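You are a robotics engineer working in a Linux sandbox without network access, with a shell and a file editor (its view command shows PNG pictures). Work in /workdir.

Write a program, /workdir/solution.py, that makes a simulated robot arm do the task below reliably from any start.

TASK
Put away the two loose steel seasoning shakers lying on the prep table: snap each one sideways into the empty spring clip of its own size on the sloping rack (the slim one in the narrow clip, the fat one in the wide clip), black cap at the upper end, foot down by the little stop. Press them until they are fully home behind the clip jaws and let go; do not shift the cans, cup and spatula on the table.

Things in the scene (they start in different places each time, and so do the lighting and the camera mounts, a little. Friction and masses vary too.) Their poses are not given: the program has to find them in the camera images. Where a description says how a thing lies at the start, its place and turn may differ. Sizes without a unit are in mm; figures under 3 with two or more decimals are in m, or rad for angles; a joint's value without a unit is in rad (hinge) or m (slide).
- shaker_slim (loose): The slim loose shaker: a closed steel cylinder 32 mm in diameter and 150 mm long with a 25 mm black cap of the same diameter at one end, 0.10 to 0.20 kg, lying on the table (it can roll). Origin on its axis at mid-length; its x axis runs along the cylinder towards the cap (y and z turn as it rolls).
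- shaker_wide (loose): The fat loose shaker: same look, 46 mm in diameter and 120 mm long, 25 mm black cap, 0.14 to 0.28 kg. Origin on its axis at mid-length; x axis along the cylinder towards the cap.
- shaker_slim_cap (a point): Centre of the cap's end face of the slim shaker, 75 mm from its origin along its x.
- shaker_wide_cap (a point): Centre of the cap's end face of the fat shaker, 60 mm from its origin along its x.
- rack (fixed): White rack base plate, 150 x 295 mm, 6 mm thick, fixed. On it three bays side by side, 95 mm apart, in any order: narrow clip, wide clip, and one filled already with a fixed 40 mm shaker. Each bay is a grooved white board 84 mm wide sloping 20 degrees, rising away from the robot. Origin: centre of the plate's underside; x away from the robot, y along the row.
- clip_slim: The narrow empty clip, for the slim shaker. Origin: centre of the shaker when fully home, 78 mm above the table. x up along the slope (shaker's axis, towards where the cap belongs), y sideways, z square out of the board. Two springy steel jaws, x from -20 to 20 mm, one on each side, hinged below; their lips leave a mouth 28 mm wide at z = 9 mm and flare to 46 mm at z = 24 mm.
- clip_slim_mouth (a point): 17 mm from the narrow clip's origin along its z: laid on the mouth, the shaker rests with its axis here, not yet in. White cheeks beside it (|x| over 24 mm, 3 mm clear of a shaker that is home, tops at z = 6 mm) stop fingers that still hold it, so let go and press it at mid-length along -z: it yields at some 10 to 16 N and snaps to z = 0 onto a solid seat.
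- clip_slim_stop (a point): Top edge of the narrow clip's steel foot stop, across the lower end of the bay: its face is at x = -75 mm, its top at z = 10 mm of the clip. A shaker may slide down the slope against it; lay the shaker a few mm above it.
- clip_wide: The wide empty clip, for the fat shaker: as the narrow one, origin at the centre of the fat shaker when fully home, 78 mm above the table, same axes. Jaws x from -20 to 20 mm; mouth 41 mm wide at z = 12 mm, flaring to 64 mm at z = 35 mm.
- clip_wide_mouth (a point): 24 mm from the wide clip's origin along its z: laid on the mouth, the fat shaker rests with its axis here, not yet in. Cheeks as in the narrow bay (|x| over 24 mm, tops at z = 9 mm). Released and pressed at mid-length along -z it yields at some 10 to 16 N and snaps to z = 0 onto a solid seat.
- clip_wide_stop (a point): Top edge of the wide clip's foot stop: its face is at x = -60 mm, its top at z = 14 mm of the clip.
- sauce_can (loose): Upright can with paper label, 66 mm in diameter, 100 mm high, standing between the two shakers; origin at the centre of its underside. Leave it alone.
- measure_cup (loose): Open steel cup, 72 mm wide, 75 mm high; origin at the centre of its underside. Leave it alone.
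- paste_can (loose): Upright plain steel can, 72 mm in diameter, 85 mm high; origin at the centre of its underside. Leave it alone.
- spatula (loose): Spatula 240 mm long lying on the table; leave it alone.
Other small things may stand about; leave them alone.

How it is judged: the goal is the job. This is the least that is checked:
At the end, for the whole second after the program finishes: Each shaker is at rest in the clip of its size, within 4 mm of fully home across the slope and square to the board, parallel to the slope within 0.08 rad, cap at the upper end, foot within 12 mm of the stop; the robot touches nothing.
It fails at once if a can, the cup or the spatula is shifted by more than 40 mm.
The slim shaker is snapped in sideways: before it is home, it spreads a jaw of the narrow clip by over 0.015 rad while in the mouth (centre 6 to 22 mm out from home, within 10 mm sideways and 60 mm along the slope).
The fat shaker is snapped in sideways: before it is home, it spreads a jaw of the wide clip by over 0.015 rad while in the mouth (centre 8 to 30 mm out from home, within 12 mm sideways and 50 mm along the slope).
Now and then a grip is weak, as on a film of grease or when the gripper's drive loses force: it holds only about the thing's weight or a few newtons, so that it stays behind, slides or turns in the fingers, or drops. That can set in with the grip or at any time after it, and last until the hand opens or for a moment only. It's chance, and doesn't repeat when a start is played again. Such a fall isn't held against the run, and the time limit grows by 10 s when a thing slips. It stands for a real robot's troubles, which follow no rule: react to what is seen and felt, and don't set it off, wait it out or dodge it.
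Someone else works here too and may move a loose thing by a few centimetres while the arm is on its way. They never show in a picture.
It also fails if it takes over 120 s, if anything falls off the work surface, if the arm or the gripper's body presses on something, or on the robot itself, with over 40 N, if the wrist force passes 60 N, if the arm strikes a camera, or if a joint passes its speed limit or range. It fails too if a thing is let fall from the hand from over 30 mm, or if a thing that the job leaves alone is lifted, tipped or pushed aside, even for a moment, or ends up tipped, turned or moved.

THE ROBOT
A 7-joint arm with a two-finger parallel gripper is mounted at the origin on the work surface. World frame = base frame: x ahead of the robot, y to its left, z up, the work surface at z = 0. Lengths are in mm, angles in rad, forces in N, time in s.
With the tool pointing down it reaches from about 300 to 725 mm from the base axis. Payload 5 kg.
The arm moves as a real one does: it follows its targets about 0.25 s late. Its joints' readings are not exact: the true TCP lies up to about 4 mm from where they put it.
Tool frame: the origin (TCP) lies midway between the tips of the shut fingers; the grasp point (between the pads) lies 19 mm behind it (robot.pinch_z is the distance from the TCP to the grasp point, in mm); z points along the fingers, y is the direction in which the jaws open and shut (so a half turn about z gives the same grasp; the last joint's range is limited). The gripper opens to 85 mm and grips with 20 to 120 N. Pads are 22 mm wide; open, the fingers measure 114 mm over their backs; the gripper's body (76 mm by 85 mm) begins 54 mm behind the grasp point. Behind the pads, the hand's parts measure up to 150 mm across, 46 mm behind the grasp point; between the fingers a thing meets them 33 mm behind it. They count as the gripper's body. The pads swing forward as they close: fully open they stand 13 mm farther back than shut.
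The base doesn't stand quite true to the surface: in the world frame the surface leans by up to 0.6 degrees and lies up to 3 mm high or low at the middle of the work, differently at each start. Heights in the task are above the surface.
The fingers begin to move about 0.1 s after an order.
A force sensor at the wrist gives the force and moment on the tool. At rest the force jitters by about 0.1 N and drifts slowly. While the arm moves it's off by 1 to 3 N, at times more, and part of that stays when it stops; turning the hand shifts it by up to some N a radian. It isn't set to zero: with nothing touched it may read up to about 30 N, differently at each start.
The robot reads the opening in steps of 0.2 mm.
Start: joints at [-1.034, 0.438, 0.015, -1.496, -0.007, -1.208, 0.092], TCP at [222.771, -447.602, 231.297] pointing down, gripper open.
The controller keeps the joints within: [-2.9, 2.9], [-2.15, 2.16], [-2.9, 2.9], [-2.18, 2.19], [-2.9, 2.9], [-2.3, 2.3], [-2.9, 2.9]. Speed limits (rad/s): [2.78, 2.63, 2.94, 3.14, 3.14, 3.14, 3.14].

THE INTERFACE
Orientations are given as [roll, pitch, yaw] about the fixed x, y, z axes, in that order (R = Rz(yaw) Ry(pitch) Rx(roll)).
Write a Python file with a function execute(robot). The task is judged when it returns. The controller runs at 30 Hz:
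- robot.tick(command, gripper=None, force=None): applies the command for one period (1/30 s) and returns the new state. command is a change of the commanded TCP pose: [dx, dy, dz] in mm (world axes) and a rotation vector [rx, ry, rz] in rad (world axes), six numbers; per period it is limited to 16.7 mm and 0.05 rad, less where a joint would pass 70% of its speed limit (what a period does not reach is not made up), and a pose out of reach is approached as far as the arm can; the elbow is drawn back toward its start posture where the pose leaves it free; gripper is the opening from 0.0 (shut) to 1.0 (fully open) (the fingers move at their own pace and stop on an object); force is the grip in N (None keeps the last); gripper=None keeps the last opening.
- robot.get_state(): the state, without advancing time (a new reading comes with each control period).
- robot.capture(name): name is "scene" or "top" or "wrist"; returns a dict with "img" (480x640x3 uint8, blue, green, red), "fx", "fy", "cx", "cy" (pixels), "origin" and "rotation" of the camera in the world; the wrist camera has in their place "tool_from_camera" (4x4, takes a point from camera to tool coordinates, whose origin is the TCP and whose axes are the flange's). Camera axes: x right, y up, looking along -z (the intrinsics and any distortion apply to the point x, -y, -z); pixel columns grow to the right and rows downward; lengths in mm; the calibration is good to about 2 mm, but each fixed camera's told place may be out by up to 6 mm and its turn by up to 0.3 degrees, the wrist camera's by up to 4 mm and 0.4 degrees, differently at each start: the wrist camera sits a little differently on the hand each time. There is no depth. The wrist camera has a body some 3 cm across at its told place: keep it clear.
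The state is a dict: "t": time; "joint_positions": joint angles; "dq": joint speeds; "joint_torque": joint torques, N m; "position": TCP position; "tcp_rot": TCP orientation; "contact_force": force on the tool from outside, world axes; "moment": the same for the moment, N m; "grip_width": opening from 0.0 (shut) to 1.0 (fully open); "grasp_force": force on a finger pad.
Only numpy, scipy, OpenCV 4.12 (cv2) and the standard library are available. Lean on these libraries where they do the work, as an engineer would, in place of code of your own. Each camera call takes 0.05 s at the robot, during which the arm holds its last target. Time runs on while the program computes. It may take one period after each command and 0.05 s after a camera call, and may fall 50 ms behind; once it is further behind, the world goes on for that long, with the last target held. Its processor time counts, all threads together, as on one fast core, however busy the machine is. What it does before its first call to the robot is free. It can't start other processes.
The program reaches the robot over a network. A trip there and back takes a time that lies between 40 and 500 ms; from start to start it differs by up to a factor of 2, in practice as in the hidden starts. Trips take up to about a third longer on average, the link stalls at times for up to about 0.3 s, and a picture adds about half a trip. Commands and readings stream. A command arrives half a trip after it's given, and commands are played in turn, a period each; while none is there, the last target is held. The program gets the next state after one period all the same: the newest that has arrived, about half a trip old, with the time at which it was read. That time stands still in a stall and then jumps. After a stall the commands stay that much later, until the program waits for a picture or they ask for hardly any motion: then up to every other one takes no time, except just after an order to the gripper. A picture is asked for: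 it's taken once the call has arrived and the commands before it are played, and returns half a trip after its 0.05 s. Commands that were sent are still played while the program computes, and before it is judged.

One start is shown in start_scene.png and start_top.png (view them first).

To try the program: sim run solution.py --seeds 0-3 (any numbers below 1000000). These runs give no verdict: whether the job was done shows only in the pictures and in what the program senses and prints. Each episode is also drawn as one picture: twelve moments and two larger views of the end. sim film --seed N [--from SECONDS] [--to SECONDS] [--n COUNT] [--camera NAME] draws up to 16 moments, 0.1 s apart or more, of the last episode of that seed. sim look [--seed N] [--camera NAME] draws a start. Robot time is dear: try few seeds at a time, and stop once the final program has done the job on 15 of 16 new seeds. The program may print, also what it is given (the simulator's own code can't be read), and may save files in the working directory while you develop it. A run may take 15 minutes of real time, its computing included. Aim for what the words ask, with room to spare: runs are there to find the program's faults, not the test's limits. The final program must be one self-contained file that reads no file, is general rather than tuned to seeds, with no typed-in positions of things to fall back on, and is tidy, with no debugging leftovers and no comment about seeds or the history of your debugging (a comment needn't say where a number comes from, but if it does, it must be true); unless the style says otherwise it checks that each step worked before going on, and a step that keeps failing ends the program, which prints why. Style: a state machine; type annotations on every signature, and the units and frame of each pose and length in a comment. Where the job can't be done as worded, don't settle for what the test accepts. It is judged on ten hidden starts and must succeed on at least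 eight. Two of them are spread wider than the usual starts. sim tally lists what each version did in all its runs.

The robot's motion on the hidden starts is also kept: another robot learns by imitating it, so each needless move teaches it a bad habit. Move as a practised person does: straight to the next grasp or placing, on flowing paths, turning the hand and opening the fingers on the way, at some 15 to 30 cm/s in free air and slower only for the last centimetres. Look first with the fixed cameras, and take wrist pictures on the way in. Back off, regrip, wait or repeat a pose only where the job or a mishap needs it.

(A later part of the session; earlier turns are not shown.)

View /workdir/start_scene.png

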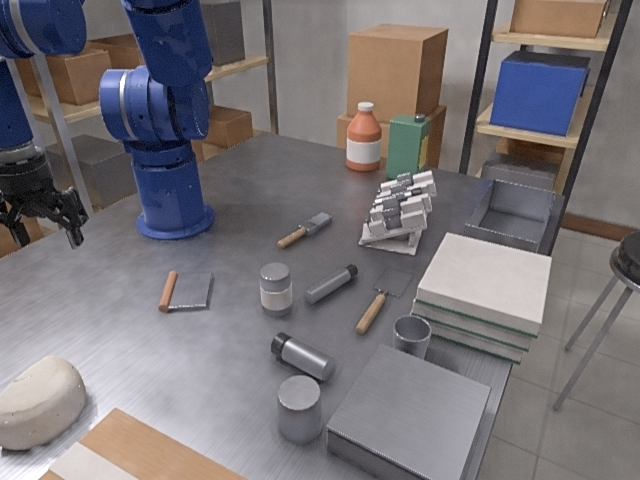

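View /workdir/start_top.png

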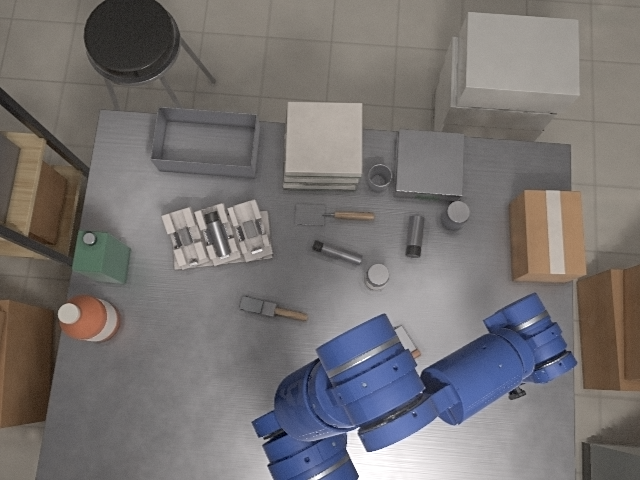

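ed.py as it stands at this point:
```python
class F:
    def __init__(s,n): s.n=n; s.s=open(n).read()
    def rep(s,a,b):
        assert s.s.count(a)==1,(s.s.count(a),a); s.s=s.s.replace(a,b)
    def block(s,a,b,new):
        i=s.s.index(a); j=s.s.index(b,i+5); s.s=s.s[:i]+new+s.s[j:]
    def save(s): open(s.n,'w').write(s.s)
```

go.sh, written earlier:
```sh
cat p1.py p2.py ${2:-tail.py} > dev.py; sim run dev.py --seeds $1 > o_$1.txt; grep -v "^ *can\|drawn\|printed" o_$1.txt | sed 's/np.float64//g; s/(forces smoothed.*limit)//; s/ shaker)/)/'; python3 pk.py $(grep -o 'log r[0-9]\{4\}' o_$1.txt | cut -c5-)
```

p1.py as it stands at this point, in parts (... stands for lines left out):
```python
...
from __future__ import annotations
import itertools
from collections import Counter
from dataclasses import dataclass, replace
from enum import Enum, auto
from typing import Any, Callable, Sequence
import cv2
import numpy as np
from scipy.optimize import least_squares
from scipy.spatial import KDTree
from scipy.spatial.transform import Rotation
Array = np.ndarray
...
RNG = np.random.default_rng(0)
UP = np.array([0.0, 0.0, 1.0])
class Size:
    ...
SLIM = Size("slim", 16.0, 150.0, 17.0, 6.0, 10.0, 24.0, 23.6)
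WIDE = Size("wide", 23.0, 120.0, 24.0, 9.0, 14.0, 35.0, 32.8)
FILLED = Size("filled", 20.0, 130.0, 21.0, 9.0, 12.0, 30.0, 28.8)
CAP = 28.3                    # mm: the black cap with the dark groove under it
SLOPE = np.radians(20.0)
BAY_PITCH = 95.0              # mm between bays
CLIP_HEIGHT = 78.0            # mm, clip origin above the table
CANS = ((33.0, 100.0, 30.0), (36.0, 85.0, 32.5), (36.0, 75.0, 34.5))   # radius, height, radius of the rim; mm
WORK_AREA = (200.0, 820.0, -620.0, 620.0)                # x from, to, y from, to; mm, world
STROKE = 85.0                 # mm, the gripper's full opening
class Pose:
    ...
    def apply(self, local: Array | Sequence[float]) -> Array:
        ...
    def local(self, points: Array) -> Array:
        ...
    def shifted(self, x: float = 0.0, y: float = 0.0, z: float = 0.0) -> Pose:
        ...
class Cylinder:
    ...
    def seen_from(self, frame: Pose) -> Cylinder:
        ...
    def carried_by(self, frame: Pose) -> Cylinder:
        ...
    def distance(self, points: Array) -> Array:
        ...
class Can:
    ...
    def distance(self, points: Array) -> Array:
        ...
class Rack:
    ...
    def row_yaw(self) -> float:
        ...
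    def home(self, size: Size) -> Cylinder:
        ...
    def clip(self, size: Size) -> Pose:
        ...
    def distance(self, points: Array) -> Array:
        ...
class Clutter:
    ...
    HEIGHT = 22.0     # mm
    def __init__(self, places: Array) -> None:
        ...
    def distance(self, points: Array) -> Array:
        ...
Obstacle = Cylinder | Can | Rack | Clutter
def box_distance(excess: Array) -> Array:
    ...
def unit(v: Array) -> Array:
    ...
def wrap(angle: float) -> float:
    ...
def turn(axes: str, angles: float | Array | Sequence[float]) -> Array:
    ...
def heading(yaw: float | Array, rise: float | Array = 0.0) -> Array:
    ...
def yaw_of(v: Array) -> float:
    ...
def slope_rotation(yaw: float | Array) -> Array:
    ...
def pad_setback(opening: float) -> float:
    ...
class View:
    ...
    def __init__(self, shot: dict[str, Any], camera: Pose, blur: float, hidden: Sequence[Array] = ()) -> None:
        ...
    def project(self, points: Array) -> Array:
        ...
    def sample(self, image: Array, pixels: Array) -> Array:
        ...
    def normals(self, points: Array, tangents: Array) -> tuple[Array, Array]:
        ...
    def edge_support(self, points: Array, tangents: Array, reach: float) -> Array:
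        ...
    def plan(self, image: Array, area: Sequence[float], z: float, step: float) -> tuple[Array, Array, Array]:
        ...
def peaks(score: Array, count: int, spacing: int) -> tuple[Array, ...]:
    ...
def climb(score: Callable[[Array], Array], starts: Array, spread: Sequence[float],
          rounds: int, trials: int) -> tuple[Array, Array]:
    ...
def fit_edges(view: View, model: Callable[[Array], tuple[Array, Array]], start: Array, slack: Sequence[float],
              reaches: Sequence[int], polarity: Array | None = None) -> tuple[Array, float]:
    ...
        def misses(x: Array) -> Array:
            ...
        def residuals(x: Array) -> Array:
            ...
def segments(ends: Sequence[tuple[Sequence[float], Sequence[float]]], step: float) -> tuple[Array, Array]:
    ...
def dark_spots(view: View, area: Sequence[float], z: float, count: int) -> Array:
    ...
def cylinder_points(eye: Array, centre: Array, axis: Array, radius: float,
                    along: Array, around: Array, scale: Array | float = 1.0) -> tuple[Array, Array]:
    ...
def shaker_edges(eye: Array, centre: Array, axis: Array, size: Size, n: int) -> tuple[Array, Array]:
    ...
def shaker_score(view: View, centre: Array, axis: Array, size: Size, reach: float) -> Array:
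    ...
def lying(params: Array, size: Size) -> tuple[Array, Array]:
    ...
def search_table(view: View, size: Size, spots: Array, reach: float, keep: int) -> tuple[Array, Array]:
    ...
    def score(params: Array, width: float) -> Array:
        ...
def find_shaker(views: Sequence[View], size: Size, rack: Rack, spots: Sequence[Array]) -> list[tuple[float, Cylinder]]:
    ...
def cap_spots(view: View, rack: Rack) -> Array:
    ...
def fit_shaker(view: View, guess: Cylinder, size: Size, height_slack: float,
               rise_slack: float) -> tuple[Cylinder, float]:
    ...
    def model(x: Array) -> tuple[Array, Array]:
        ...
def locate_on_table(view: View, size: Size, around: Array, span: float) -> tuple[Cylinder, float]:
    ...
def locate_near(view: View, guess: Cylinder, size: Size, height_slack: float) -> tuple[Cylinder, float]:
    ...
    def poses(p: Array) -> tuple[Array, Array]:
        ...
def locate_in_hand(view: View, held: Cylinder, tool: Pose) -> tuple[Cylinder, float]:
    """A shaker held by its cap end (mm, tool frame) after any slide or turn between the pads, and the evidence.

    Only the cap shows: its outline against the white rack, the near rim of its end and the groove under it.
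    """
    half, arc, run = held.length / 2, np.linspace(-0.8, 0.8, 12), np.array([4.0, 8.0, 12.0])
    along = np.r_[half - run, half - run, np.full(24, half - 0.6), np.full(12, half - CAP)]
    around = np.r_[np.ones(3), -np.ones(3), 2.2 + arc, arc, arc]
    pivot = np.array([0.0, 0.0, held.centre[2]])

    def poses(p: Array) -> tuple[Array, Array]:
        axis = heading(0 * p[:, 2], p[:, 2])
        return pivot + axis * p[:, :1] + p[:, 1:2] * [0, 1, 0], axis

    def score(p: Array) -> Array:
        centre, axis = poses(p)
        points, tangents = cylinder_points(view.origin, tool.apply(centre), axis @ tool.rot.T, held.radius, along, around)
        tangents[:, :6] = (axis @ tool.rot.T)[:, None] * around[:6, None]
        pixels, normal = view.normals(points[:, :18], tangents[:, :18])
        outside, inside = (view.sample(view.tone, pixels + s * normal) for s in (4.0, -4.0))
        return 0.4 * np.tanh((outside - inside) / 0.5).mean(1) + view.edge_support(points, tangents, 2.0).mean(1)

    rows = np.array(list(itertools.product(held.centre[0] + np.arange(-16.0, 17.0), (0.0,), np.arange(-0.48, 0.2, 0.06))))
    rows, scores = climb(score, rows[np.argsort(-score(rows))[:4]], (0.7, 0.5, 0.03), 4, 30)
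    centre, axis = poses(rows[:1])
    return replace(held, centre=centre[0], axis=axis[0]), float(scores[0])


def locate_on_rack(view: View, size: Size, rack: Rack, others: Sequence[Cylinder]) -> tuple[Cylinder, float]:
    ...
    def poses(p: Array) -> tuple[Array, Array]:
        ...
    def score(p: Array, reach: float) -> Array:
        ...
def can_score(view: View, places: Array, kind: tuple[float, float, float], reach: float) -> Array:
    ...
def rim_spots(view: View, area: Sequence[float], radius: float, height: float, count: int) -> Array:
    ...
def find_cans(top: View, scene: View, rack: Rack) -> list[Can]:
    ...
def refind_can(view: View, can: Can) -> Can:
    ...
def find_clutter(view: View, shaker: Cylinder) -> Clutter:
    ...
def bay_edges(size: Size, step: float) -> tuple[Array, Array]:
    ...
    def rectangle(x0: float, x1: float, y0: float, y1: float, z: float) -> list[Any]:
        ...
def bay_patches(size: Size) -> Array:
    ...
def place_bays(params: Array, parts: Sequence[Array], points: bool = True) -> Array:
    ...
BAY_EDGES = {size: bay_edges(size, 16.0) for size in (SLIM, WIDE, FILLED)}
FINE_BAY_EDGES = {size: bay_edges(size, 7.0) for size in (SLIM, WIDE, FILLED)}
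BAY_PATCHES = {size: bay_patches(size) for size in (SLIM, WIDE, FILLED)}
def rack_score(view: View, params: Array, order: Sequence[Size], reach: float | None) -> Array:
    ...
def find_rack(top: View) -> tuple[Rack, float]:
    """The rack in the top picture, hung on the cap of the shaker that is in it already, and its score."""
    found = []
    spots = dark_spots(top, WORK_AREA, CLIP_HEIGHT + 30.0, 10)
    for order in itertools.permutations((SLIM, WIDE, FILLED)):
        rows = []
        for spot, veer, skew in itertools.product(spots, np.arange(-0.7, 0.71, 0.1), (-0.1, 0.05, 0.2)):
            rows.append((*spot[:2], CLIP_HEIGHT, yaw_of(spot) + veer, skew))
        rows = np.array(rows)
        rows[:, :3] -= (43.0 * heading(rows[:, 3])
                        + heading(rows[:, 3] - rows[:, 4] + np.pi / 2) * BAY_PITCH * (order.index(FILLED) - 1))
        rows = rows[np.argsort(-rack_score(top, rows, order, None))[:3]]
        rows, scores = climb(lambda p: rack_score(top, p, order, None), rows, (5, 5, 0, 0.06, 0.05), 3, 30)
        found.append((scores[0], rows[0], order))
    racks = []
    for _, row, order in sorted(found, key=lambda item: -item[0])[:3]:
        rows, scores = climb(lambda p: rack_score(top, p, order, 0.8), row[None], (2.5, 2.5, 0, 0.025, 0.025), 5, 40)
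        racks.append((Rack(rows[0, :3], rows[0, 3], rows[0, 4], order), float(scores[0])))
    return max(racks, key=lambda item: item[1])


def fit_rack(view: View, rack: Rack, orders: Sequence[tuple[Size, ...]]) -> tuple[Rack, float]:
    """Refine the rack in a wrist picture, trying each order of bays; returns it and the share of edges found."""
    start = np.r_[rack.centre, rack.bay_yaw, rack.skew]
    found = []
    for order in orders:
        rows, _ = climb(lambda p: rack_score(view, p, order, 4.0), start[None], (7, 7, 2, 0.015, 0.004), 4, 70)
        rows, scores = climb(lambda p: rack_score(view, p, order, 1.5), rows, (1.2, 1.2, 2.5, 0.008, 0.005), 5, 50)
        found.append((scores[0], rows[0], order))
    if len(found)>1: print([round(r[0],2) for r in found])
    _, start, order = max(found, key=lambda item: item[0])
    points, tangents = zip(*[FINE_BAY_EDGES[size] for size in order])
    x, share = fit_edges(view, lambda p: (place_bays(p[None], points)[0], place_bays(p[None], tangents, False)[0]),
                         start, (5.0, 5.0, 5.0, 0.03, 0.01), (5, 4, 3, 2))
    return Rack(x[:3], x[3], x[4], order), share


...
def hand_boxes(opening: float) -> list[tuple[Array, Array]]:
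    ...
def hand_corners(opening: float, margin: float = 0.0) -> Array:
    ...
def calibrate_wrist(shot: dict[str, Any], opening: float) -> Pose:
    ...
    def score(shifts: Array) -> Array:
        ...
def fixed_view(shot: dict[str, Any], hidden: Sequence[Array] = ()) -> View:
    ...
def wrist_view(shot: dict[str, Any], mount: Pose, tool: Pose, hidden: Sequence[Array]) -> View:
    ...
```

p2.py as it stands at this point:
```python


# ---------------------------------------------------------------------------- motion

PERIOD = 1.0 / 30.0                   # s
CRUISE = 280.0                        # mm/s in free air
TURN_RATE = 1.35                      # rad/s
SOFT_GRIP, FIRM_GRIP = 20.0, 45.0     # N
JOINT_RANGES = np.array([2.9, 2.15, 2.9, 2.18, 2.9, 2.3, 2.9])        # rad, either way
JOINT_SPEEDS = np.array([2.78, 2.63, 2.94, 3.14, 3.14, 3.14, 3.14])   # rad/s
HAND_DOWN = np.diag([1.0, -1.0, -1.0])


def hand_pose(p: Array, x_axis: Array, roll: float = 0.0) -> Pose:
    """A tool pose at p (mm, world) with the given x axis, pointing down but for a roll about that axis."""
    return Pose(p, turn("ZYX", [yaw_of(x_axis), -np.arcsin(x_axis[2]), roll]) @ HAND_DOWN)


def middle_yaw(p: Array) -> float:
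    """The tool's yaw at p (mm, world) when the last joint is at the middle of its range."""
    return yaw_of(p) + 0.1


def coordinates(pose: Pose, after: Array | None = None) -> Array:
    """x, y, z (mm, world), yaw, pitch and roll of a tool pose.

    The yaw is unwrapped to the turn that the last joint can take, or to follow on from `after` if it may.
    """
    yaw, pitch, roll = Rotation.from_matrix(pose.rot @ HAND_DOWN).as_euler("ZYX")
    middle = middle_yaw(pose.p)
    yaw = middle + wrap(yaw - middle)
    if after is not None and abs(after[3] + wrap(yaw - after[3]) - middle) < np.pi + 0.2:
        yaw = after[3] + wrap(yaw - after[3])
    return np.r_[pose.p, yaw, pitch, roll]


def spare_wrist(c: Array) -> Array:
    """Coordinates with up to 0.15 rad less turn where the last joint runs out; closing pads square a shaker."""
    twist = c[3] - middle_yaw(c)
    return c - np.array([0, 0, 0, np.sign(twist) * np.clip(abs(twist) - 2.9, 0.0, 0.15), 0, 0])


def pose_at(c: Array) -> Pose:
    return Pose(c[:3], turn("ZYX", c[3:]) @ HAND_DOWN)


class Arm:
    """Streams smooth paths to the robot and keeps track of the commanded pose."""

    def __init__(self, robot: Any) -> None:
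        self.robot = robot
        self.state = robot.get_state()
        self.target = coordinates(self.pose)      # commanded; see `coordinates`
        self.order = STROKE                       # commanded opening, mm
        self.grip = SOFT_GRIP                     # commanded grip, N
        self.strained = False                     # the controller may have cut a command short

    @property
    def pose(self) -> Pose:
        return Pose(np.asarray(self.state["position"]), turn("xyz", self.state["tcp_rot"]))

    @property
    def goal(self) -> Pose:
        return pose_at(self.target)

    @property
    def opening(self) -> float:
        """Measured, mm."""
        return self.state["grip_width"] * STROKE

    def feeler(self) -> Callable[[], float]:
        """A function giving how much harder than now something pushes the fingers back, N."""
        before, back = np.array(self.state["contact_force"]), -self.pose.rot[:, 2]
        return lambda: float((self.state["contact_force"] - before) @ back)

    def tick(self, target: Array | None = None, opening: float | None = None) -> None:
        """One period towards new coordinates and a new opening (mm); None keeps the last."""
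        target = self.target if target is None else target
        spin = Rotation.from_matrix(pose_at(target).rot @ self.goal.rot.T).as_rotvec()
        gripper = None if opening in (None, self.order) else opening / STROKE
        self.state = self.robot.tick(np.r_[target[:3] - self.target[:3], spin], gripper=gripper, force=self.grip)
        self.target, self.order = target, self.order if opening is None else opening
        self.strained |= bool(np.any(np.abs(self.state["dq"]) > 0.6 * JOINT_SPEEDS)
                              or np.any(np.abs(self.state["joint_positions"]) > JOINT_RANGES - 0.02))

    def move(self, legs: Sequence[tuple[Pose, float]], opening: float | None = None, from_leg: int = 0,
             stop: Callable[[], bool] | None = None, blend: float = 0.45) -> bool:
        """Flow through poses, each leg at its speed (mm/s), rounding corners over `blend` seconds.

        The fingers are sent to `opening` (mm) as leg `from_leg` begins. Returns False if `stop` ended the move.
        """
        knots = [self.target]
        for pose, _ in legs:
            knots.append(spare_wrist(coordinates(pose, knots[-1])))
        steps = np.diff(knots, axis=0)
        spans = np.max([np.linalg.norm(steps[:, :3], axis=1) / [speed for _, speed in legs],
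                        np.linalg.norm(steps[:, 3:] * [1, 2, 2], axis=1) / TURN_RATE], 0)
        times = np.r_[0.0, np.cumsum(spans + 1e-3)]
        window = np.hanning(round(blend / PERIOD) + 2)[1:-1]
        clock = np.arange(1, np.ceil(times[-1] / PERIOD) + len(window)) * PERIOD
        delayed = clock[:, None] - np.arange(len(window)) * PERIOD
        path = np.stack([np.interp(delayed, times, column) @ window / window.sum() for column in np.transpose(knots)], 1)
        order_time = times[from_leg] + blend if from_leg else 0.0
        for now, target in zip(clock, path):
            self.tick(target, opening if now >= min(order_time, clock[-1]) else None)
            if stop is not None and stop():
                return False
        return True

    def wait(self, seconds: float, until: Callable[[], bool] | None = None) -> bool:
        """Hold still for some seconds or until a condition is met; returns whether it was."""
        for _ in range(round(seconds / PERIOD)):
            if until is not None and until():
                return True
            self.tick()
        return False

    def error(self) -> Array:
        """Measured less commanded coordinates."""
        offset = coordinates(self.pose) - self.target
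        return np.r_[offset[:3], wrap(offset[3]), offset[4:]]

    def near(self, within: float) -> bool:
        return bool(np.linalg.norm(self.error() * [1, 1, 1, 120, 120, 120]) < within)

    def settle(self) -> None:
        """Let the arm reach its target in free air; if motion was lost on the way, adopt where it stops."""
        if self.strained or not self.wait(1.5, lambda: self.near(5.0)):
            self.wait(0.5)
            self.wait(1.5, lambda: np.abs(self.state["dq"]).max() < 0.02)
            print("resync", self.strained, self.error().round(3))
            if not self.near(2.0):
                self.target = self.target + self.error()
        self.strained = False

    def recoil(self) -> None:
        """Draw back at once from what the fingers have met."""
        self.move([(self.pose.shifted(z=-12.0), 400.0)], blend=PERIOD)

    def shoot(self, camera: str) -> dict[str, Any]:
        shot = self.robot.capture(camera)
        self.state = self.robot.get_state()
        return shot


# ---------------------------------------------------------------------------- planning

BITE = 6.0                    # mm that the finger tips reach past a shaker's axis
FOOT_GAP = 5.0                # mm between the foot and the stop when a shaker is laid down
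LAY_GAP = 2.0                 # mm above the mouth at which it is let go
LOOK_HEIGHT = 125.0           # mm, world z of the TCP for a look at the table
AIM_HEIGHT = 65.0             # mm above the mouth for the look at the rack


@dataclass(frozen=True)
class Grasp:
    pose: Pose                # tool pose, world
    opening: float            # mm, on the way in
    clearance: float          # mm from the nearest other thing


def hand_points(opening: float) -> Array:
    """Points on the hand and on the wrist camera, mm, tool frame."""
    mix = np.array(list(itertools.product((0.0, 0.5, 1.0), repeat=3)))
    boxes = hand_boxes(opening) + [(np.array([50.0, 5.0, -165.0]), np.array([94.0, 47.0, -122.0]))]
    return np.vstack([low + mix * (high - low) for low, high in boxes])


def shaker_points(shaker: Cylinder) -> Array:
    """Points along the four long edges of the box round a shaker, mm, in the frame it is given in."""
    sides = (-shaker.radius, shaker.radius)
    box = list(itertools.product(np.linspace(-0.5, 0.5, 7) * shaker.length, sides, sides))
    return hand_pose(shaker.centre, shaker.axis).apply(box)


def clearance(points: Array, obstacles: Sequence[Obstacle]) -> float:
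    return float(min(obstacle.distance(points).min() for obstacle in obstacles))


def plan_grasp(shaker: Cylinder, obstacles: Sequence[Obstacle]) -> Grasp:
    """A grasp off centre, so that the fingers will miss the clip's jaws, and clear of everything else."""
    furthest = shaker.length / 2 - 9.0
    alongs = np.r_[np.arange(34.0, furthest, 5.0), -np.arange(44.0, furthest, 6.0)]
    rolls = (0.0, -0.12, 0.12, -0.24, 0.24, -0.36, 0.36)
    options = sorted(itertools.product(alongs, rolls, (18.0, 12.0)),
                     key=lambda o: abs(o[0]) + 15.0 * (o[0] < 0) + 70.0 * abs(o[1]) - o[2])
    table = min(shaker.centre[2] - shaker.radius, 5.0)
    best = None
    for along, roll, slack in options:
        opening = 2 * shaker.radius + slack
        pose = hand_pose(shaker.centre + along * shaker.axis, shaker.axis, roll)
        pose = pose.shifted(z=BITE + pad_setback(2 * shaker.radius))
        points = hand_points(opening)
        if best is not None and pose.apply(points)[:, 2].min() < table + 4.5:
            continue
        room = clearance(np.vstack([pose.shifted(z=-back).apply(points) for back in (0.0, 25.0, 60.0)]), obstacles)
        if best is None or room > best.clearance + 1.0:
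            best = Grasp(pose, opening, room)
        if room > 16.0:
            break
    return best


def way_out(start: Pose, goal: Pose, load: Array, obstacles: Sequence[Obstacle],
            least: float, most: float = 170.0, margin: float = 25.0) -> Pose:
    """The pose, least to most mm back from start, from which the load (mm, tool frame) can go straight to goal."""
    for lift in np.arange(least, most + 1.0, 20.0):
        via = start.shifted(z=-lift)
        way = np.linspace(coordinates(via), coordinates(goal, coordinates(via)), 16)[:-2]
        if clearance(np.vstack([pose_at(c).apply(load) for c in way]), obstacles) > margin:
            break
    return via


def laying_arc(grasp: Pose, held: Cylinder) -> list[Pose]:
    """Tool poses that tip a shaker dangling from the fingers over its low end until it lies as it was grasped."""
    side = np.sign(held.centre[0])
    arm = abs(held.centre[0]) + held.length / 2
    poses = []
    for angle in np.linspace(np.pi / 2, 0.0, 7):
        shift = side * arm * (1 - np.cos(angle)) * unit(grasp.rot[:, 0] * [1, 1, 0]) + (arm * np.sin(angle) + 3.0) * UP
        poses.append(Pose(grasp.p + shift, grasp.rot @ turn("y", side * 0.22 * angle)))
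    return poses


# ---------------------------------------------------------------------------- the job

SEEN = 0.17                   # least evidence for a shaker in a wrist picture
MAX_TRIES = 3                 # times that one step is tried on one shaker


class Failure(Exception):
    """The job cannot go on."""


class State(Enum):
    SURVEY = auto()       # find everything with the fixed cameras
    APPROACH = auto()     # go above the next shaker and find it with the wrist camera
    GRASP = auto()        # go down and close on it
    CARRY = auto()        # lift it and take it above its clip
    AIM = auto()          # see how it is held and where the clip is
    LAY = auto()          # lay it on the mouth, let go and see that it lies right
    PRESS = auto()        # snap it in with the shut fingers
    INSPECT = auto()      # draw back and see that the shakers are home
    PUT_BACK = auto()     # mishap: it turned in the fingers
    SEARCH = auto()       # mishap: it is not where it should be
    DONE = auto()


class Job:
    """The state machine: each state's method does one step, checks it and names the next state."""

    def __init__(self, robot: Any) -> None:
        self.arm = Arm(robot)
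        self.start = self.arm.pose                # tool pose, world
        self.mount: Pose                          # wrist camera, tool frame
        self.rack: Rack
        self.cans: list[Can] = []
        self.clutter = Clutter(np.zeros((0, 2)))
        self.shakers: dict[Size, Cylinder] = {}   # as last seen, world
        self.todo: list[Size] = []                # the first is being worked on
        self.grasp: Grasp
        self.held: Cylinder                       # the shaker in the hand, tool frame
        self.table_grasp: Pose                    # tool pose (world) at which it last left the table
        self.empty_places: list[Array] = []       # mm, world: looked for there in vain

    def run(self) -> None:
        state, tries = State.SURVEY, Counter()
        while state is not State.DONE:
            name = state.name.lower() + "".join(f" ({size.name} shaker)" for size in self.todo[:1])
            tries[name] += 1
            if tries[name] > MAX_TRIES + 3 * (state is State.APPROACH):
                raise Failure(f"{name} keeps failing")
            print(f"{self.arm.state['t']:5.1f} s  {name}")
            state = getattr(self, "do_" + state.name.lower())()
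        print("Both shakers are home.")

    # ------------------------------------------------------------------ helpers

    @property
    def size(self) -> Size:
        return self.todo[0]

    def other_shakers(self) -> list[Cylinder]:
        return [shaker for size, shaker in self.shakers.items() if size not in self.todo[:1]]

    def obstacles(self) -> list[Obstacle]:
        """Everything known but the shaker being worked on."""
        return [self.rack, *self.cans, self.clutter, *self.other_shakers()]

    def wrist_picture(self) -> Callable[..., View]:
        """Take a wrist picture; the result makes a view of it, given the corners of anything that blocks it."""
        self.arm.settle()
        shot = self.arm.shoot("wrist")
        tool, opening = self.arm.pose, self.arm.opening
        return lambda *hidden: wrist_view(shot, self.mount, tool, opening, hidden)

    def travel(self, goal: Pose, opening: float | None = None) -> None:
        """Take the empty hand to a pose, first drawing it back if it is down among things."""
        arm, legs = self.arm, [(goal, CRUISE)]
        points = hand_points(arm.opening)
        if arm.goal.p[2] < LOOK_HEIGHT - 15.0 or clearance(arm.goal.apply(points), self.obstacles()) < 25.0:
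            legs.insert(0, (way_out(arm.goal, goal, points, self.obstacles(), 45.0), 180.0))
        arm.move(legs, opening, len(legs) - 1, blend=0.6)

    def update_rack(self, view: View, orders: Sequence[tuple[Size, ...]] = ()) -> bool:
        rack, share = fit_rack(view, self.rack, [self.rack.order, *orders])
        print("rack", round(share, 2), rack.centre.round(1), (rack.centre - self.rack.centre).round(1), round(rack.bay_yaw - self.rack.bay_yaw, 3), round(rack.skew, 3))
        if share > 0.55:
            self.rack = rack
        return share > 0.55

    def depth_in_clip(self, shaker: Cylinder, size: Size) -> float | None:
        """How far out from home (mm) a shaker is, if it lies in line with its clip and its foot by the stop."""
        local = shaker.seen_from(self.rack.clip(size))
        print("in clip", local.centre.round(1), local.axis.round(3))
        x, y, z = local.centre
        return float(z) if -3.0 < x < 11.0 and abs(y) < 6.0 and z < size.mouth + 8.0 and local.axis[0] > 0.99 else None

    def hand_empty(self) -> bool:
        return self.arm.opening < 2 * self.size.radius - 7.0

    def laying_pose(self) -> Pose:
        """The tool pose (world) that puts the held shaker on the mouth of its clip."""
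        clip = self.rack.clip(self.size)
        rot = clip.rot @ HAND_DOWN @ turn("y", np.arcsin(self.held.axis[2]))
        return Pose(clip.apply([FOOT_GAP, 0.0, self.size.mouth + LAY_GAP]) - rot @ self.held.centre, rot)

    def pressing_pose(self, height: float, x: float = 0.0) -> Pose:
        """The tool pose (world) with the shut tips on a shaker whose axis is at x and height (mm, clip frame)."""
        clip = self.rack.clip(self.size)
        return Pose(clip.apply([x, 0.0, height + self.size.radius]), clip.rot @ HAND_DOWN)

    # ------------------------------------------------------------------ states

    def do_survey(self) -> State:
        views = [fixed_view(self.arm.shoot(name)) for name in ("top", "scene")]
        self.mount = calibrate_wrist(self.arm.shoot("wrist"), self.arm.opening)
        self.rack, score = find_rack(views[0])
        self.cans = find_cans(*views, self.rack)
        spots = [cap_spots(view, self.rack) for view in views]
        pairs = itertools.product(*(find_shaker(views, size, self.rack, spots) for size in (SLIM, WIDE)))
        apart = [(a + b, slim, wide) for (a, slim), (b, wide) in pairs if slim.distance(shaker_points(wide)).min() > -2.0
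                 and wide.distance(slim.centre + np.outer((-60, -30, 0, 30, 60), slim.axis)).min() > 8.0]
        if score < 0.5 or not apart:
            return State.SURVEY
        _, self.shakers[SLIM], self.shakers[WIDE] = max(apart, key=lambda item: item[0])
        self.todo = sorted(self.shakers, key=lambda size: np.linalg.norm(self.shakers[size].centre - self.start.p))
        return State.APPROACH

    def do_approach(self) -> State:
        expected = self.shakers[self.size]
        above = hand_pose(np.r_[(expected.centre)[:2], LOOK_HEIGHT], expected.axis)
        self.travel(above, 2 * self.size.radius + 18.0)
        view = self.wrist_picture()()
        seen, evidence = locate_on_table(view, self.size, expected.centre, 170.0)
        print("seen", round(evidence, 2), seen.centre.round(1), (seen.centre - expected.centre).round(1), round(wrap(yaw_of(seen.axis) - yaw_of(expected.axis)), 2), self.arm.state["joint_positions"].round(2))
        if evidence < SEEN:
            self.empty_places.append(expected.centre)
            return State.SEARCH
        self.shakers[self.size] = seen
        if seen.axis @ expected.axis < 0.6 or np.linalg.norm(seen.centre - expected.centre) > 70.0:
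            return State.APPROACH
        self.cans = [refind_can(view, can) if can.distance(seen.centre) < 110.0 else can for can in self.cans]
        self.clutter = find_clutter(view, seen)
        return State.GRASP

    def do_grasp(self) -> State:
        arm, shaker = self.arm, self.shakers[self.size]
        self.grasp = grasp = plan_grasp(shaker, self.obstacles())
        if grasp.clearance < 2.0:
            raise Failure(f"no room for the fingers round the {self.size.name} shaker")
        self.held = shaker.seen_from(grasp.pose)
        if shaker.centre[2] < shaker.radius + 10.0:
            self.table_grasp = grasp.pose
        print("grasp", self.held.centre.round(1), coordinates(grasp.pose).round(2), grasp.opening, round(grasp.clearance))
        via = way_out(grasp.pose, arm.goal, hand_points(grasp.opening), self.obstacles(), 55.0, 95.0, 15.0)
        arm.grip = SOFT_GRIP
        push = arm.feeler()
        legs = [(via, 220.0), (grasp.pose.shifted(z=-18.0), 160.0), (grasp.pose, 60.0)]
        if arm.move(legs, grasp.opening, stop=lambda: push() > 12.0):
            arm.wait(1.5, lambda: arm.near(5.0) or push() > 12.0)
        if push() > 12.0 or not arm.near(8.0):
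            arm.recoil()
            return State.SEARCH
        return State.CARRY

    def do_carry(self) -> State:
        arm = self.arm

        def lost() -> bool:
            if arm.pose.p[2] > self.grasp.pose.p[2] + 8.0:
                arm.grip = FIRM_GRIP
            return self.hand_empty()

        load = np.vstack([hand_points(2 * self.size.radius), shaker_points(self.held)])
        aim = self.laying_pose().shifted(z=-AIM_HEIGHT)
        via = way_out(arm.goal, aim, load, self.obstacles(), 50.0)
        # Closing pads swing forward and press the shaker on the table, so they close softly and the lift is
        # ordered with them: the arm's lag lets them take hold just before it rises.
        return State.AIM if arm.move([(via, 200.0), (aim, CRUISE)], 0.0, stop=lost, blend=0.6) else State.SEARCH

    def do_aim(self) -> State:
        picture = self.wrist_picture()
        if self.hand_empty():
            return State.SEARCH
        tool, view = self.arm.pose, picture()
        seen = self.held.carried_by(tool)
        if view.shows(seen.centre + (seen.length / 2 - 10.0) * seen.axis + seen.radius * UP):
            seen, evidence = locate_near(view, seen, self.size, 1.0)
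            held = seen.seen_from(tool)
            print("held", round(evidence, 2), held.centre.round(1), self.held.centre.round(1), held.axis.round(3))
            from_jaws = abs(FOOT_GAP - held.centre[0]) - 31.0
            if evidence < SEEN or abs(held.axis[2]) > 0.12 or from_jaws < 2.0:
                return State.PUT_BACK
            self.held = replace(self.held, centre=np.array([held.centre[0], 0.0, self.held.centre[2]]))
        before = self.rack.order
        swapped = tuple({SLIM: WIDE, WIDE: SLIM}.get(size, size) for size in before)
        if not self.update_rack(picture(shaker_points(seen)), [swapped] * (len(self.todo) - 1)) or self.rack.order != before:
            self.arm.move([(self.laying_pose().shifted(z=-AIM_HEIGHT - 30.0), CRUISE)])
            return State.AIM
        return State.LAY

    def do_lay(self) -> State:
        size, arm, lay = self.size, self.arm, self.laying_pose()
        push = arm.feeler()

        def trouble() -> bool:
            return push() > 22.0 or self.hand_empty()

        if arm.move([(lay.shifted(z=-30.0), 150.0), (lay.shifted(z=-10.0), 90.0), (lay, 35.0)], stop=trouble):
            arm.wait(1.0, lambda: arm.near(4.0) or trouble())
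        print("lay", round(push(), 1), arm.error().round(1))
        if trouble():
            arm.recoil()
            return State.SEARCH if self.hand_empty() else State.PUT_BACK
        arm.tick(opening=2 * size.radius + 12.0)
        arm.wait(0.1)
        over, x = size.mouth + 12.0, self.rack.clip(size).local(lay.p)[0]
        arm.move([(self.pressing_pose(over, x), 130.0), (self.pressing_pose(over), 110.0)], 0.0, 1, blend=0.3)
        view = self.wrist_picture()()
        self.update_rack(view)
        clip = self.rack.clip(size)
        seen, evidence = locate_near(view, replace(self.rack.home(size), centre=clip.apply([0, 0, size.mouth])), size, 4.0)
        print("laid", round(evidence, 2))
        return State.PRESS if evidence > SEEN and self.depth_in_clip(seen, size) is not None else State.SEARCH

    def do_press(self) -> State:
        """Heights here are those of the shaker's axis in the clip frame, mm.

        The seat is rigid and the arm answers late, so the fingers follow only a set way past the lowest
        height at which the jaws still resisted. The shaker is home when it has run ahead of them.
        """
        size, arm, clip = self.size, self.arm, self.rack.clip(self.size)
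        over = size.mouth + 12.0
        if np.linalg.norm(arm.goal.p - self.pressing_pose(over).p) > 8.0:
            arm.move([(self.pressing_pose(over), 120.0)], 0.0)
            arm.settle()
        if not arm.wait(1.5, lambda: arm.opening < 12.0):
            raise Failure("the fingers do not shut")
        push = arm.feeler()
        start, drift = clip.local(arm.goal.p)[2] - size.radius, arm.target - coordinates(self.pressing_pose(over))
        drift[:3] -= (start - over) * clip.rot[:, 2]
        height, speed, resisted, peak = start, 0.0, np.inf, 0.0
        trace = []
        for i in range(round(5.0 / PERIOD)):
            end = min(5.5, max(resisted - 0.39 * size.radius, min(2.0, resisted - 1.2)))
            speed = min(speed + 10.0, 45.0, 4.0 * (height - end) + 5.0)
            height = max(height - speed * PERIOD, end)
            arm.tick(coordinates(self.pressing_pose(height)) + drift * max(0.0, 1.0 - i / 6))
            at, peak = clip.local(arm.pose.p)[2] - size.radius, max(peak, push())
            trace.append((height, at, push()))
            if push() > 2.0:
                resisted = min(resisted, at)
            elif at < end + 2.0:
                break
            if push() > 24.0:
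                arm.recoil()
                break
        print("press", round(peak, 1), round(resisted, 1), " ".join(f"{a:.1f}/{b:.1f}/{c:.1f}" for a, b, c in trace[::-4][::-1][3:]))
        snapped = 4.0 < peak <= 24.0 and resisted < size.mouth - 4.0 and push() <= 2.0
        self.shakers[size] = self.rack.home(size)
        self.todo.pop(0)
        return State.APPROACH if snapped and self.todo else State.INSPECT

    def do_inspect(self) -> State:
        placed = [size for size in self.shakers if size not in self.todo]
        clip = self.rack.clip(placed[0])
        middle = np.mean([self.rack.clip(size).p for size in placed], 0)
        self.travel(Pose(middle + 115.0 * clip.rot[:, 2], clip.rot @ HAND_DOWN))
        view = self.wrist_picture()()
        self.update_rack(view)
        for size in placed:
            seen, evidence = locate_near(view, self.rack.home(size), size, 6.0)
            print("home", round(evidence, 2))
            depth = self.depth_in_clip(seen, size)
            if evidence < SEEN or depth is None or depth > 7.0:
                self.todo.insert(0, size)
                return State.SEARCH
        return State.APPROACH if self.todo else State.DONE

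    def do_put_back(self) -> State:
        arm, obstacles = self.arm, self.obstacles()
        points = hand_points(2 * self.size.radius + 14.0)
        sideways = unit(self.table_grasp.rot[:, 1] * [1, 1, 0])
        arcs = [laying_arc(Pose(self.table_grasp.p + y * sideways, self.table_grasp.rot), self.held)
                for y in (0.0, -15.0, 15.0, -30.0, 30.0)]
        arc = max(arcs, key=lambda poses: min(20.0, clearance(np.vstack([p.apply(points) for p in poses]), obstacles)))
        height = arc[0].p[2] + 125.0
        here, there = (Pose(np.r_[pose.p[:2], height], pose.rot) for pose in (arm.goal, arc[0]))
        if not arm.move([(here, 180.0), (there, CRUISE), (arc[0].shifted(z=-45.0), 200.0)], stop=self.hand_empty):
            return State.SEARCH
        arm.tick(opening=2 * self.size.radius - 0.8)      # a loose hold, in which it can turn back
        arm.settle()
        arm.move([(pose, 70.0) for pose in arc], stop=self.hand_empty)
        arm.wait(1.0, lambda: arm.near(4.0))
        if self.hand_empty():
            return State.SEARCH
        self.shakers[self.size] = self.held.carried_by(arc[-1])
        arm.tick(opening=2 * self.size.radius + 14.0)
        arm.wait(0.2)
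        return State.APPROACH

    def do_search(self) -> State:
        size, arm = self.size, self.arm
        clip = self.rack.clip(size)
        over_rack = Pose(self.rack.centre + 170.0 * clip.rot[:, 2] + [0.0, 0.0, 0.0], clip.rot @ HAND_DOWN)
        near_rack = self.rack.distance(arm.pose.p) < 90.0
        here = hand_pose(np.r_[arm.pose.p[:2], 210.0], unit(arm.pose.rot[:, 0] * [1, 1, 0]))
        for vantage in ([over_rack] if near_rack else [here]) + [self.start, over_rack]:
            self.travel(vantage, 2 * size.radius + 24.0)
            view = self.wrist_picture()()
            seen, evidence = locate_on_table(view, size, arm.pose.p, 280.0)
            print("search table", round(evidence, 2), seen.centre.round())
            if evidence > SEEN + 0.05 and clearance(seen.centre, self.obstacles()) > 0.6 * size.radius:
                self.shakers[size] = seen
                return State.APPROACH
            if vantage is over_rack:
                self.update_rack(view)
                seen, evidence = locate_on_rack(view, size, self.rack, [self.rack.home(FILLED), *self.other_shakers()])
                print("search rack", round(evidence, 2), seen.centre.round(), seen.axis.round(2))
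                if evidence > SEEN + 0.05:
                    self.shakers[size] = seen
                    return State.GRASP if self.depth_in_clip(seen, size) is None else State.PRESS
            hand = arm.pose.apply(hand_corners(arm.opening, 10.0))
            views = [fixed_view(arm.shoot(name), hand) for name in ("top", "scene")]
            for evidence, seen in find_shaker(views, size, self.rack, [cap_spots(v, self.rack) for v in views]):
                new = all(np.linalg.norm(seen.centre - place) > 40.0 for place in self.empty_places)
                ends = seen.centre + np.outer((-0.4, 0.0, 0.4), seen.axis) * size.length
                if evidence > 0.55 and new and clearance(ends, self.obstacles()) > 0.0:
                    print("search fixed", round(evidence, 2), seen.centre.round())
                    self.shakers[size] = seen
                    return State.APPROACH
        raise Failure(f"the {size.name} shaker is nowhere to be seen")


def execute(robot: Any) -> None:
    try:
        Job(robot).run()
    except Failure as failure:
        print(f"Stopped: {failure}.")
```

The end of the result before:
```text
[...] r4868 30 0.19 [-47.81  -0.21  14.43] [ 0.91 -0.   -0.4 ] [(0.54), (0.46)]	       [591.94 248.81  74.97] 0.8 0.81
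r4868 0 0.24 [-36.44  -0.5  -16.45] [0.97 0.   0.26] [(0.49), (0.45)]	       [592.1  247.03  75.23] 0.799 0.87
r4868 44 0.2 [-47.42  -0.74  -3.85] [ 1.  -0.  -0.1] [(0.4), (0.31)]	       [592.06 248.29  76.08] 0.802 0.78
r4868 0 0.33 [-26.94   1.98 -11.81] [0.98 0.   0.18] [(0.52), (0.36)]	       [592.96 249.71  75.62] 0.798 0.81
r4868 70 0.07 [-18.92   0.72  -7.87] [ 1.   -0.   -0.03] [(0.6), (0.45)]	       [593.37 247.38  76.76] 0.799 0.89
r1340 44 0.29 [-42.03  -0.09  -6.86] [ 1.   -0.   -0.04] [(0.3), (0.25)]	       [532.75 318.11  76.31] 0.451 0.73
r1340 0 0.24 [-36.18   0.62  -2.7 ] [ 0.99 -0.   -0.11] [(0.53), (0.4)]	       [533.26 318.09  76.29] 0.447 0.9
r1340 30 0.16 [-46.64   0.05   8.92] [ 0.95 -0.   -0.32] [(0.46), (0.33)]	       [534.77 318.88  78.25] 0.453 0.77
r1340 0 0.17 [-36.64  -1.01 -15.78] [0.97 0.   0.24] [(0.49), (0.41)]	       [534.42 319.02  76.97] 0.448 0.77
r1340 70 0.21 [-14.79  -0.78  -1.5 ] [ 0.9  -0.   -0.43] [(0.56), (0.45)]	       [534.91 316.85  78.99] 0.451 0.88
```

```bash
cd /workdir; python3 - <<'E'
from ed import F
a=F('p1.py'); b=F('p2.py')
a.rep("        return 0.4 * np.tanh((outside - inside) / 0.5).mean(1) + view.edge_support(points, tangents, 2.0).mean(1)",
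"        contrast = np.tanh((outside - inside) / 0.5).mean(1)\n        return 0.4 * contrast + view.edge_support(points, tangents, 2.0).mean(1) - 0.1 * np.abs(p[:, 2])")
a.rep("np.arange(-0.48, 0.2, 0.06)","np.arange(-0.48, 0.1, 0.06)")
a.rep("        found.append((scores[0], rows[0], order))\n    if len(found)","        found.append((scores[0] + 0.04 * (order == rack.order), rows[0], order))\n    if len(found)")
a.save()
b.block("    def move(self","        knots = [self.target]",'''    def move(self, legs: Sequence[tuple[Pose, float]], fingers: Sequence[tuple[float, float, float]] = (),
             stop: Callable[[], bool] | None = None, blend: float = 0.45) -> bool:
        """Flow through poses, each leg at its speed (mm/s), rounding corners over `blend` seconds.

        fingers lists orders on the way: seconds from now, opening (mm) and grip (N).
        Returns False if `stop` ended the move.
        """
''')
b.block("        order_time =","            if stop is not None",'''        for now, target in zip(clock, path):
            for due, opening, grip in fingers:
                if now >= min(due, clock[-1]):
                    self.order = (opening, grip)
            self.tick(target)
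''')
b.block("    def tick(self","        self.strained |=",'''    def tick(self, target: Array | None = None) -> None:
        """One period towards new coordinates, or holding still."""
        target = self.target if target is None else target
        spin = Rotation.from_matrix(pose_at(target).rot @ self.goal.rot.T).as_rotvec()
        opening, grip = (None, None) if self.order == self.sent else (self.order[0] / STROKE, self.order[1])
        self.state = self.robot.tick(np.r_[target[:3] - self.target[:3], spin], gripper=opening, force=grip)
        self.target, self.sent = target, self.order
''')
b.rep('''        self.order = STROKE                       # commanded opening, mm
        self.grip = SOFT_GRIP                     # commanded grip, N
''','''        self.order = self.sent = (STROKE, SOFT_GRIP)      # the fingers' opening (mm) and grip (N)
''')
b.block("BITE = 6.0","FOOT_GAP","BITE = 0.55                   # how far the finger tips reach past a shaker's axis, in radii\n")
b.block("LAY_GAP =","LOOK_HEIGHT","CHEEK_GAP = 6.0               # mm between the finger tips and the cheeks then\n")
b.rep('''        pose = pose.shifted(z=BITE + pad_setback(2 * shaker.radius))
        points = hand_points(opening)
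        if best is not None and pose.apply(points)[:, 2].min() < table + 4.5:
            continue
''','''        pose = pose.shifted(z=BITE * shaker.radius + pad_setback(2 * shaker.radius))
        points = hand_points(opening)
        too_low = max(table + 4.5 - pose.apply(points)[:, 2].min(), 0.0)
        if best is not None and BITE * shaker.radius - too_low < 6.5:
            continue
        pose = pose.shifted(z=-too_low)
''')
b.block("        clip = self.rack.clip(self.size)\n        rot = clip.rot @ HAND_DOWN @ turn","    def pressing_pose",'''        size, clip = self.size, self.rack.clip(self.size)
        height = max(size.mouth + 2.0 + self.held.centre[2], size.cheek + CHEEK_GAP - pad_setback(2 * size.radius))
        return Pose(clip.apply([FOOT_GAP - self.held.centre[0], 0.0, height]), clip.rot @ HAND_DOWN)

''')
b.block("    def wrist_picture","    def update_rack",'''    def wrist_picture(self) -> dict[str, Any]:
        self.arm.settle()
        return self.arm.shoot("wrist")

    def view_of(self, shot: dict[str, Any], *hidden: Array) -> View:
        """The wrist picture just taken, less the fingers and any other bodies given by their corners (mm, world)."""
        fingers = self.arm.pose.apply(hand_corners(self.arm.opening, 1.5)[:-1])
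        return wrist_view(shot, self.mount, self.arm.pose, [*fingers, *hidden])

    def look(self) -> View:
        return self.view_of(self.wrist_picture())

    def travel(self, goal: Pose, opening: float) -> None:
        """Take the empty hand to a pose and an opening (mm), first drawing it back if it is down among things."""
        arm, legs, delay = self.arm, [(goal, CRUISE)], 0.0
        points = hand_points(arm.opening)
        if arm.goal.p[2] < LOOK_HEIGHT - 15.0 or clearance(arm.goal.apply(points), self.obstacles()) < 25.0:
            legs.insert(0, (way_out(arm.goal, goal, points, self.obstacles(), 45.0), 180.0))
            delay = 0.9
        arm.move(legs, [(delay, opening, SOFT_GRIP)], blend=0.6)

''')
b.s=b.s.replace("self.wrist_picture()()","self.look()")
b.rep("        arm.grip = SOFT_GRIP\n        push","        push")
b.rep("arm.move(legs, grasp.opening, stop","arm.move(legs, [(0.0, grasp.opening, SOFT_GRIP)], stop")
b.block("\n        def lost()","        load = np","")
b.block("        # Closing pads swing","    def do_lay",'''        # Closing pads swing forward and press the shaker on the table. So they close softly as the lift is ordered,
        # take hold just before the lagging arm rises, and tighten once the shaker is off the table.
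        fingers = [(0.05, 0.0, SOFT_GRIP), (0.45, 0.0, FIRM_GRIP)]
        kept = arm.move([(via, 200.0), (aim, CRUISE)], fingers, stop=self.hand_empty, blend=0.6)
        return State.AIM if kept else State.SEARCH

    def do_aim(self) -> State:
        shot = self.wrist_picture()
        if self.hand_empty():
            return State.SEARCH
        tool = self.arm.pose
        if self.held.centre[0] < 0:
            seen, evidence = locate_in_hand(wrist_view(shot, self.mount, tool, ()), self.held, tool)
            print("held", round(evidence, 2), seen.centre.round(1), self.held.centre.round(1), seen.axis.round(3))
            if evidence < 0.25 or seen.axis[2] < -0.17 or seen.centre[0] > -29.0:
                return State.PUT_BACK
            self.held = replace(self.held, centre=np.array([seen.centre[0], 0.0, self.held.centre[2]]))
        view, before = self.view_of(shot, tool.apply(shaker_points(self.held))), self.rack.order
        swapped = tuple({SLIM: WIDE, WIDE: SLIM}.get(size, size) for size in before)
        if self.update_rack(view, [swapped] * (len(self.todo) - 1)) and self.rack.order == before:
            return State.LAY
        self.arm.move([(self.laying_pose().shifted(x=-40.0, z=-AIM_HEIGHT - 40.0), CRUISE)])
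        return State.AIM

''')
b.rep("        arm.tick(opening=2 * size.radius + 12.0)\n        arm.wait(0.1)\n","        arm.order = (2 * size.radius + 12.0, SOFT_GRIP)\n        arm.wait(0.1)\n")
b.rep("110.0)], 0.0, 1, blend=0.3)","110.0)],\n                 [(0.55, 0.0, SOFT_GRIP)], blend=0.3)")
b.rep("120.0)], 0.0)","120.0)], [(0.0, 0.0, SOFT_GRIP)])")
b.rep("clip.rot @ HAND_DOWN))\n        view","clip.rot @ HAND_DOWN), 0.0)\n        view")
b.rep("arm.tick(opening=2 * self.size.radius - 0.8)  ","arm.order = (2 * self.size.radius - 0.8, SOFT_GRIP)  ")
b.rep("        arm.tick(opening=2 * self.size.radius + 14.0)\n","        arm.order = (2 * self.size.radius + 12.0, SOFT_GRIP)\n")
b.rep(" + [0.0, 0.0, 0.0]","")
b.save()
E
sed -i 's/        print("Both shakers/        print("Both shakers/' p2.py; bash go.sh 2-2
```

```text
seed 2: ran (37.27 s, 1.29 s of it while the program computed)
  peaks : {'wrist_N': 16.28, 'joint_speed': 0.49}; upsets: ['shaker_slim was moved 19 mm at 9.0 s']
    log r3141
      0.0 s  survey
    wrist [ 1.8 -1.1  0.5] 0.8918918918918919
      1.2 s  approach (wide)
    seen 0.38 [ 540.4 -377.8   17.5] [-6.9 -0.8 -5.5] 0.04 [-0.39  1.11 -0.51 -0.76  0.47 -1.36  2.89]
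    recan [ 517.36895604 -235.76732143] [-9.34468502 -5.02206945] 0.22
      5.1 s  grasp (wide)
    grasp [-34.   -0.  -15.1] [ 512.37 -358.54    2.39    2.54   -0.      0.  ] 64.0 25
      6.9 s  carry (wide)
     11.1 s  aim (wide)
    resync True [ 0.873  0.185  0.841 -0.    -0.004  0.   ]
    held 0.4 [-35.2  -1.5 -13.4] [-34.   -0.  -15.1] [ 0.999 -0.    -0.05 ]
    [(0.56), (0.44)]
    rack 0.94 [533.4 316.9  75.9] [-8.9 -5.9 -2.1] 0.013 0.2
     13.7 s  lay (wide)
    lay 3.9 [-2.  -2.4  2.3  0.   0.  -0. ]
    rack 0.83 [532.4 318.2  75.8] [-0.9  1.3 -0. ] -0.004 0.195
    laid 0.36
    in clip [-0.2 -0.9 26.1] [ 1.     0.003 -0.008]
     17.4 s  press (wide)
    press 10.5 13.7 17.6/36.7/0.0 12.0/36.8/0.5 8.6/32.5/0.4 6.7/23.5/10.5 5.6/17.5/6.3 5.2/12.9/1.7 4.8/9.7/0.0 4.8/7.7/0.0 4.8/7.0/0.1 4.8/6.0/0.1
     19.1 s  approach (slim)
    seen 0.39 [561.3 -97.9  13.1] [ 8.  -3.3 -2.9] -0.05 [-0.1   0.68  0.02 -1.42 -0.01 -1.04 -0.39]
     22.3 s  grasp (slim)
    grasp [-34.   -0.   -9.5] [ 5.9423e+02 -8.9340e+01  3.5500e+00  2.5000e-01 -0.0000e+00  0.0000e+00] 50.0 55
     24.1 s  carry (slim)
     26.7 s  aim (slim)
    held 0.49 [-34.4   0.6 -11.7] [-34.   -0.   -9.5] [0.998 0.    0.062]
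    rack 0.81 [535.2 318.1  78. ] [ 2.8 -0.1  2.1] -0.01 0.191
     27.8 s  lay (slim)
    lay 0.2 [-0.7 -1.   3.2 -0.  -0.   0. ]
    rack 0.76 [533.6 318.8  77.6] [-1.6  0.7 -0.3] -0.0 0.192
    laid 0.39
    in clip [ 3.5 -1.4 18.4] [ 0.999  0.018 -0.027]
     31.6 s  press (slim)
    press 10.6 8.4 11.3/29.5/-0.2 8.2/29.4/0.3 6.5/25.0/0.3 5.5/16.7/2.1 5.5/12.0/6.2 4.6/8.9/2.5 3.0/7.4/0.5 2.2/6.4/-0.2 2.2/6.1/0.1 2.2/5.4/0.2 2.2/3.9/0.3
     33.6 s  inspect
    rack 0.88 [534.1 316.9  77.7] [ 0.5 -2.   0. ] 0.014 0.199
    home 0.37
    in clip [-0.6 -1.2 -3.3] [ 1.    -0.    -0.013]
    home 0.31
    in clip [0.  0.1 2.5] [ 1.    -0.004  0.008]
    Both shakers are home.
1 run
r3141 [(7.5, 18), (18.3, 10), (24.7, 16), (32.7, 10)]
```

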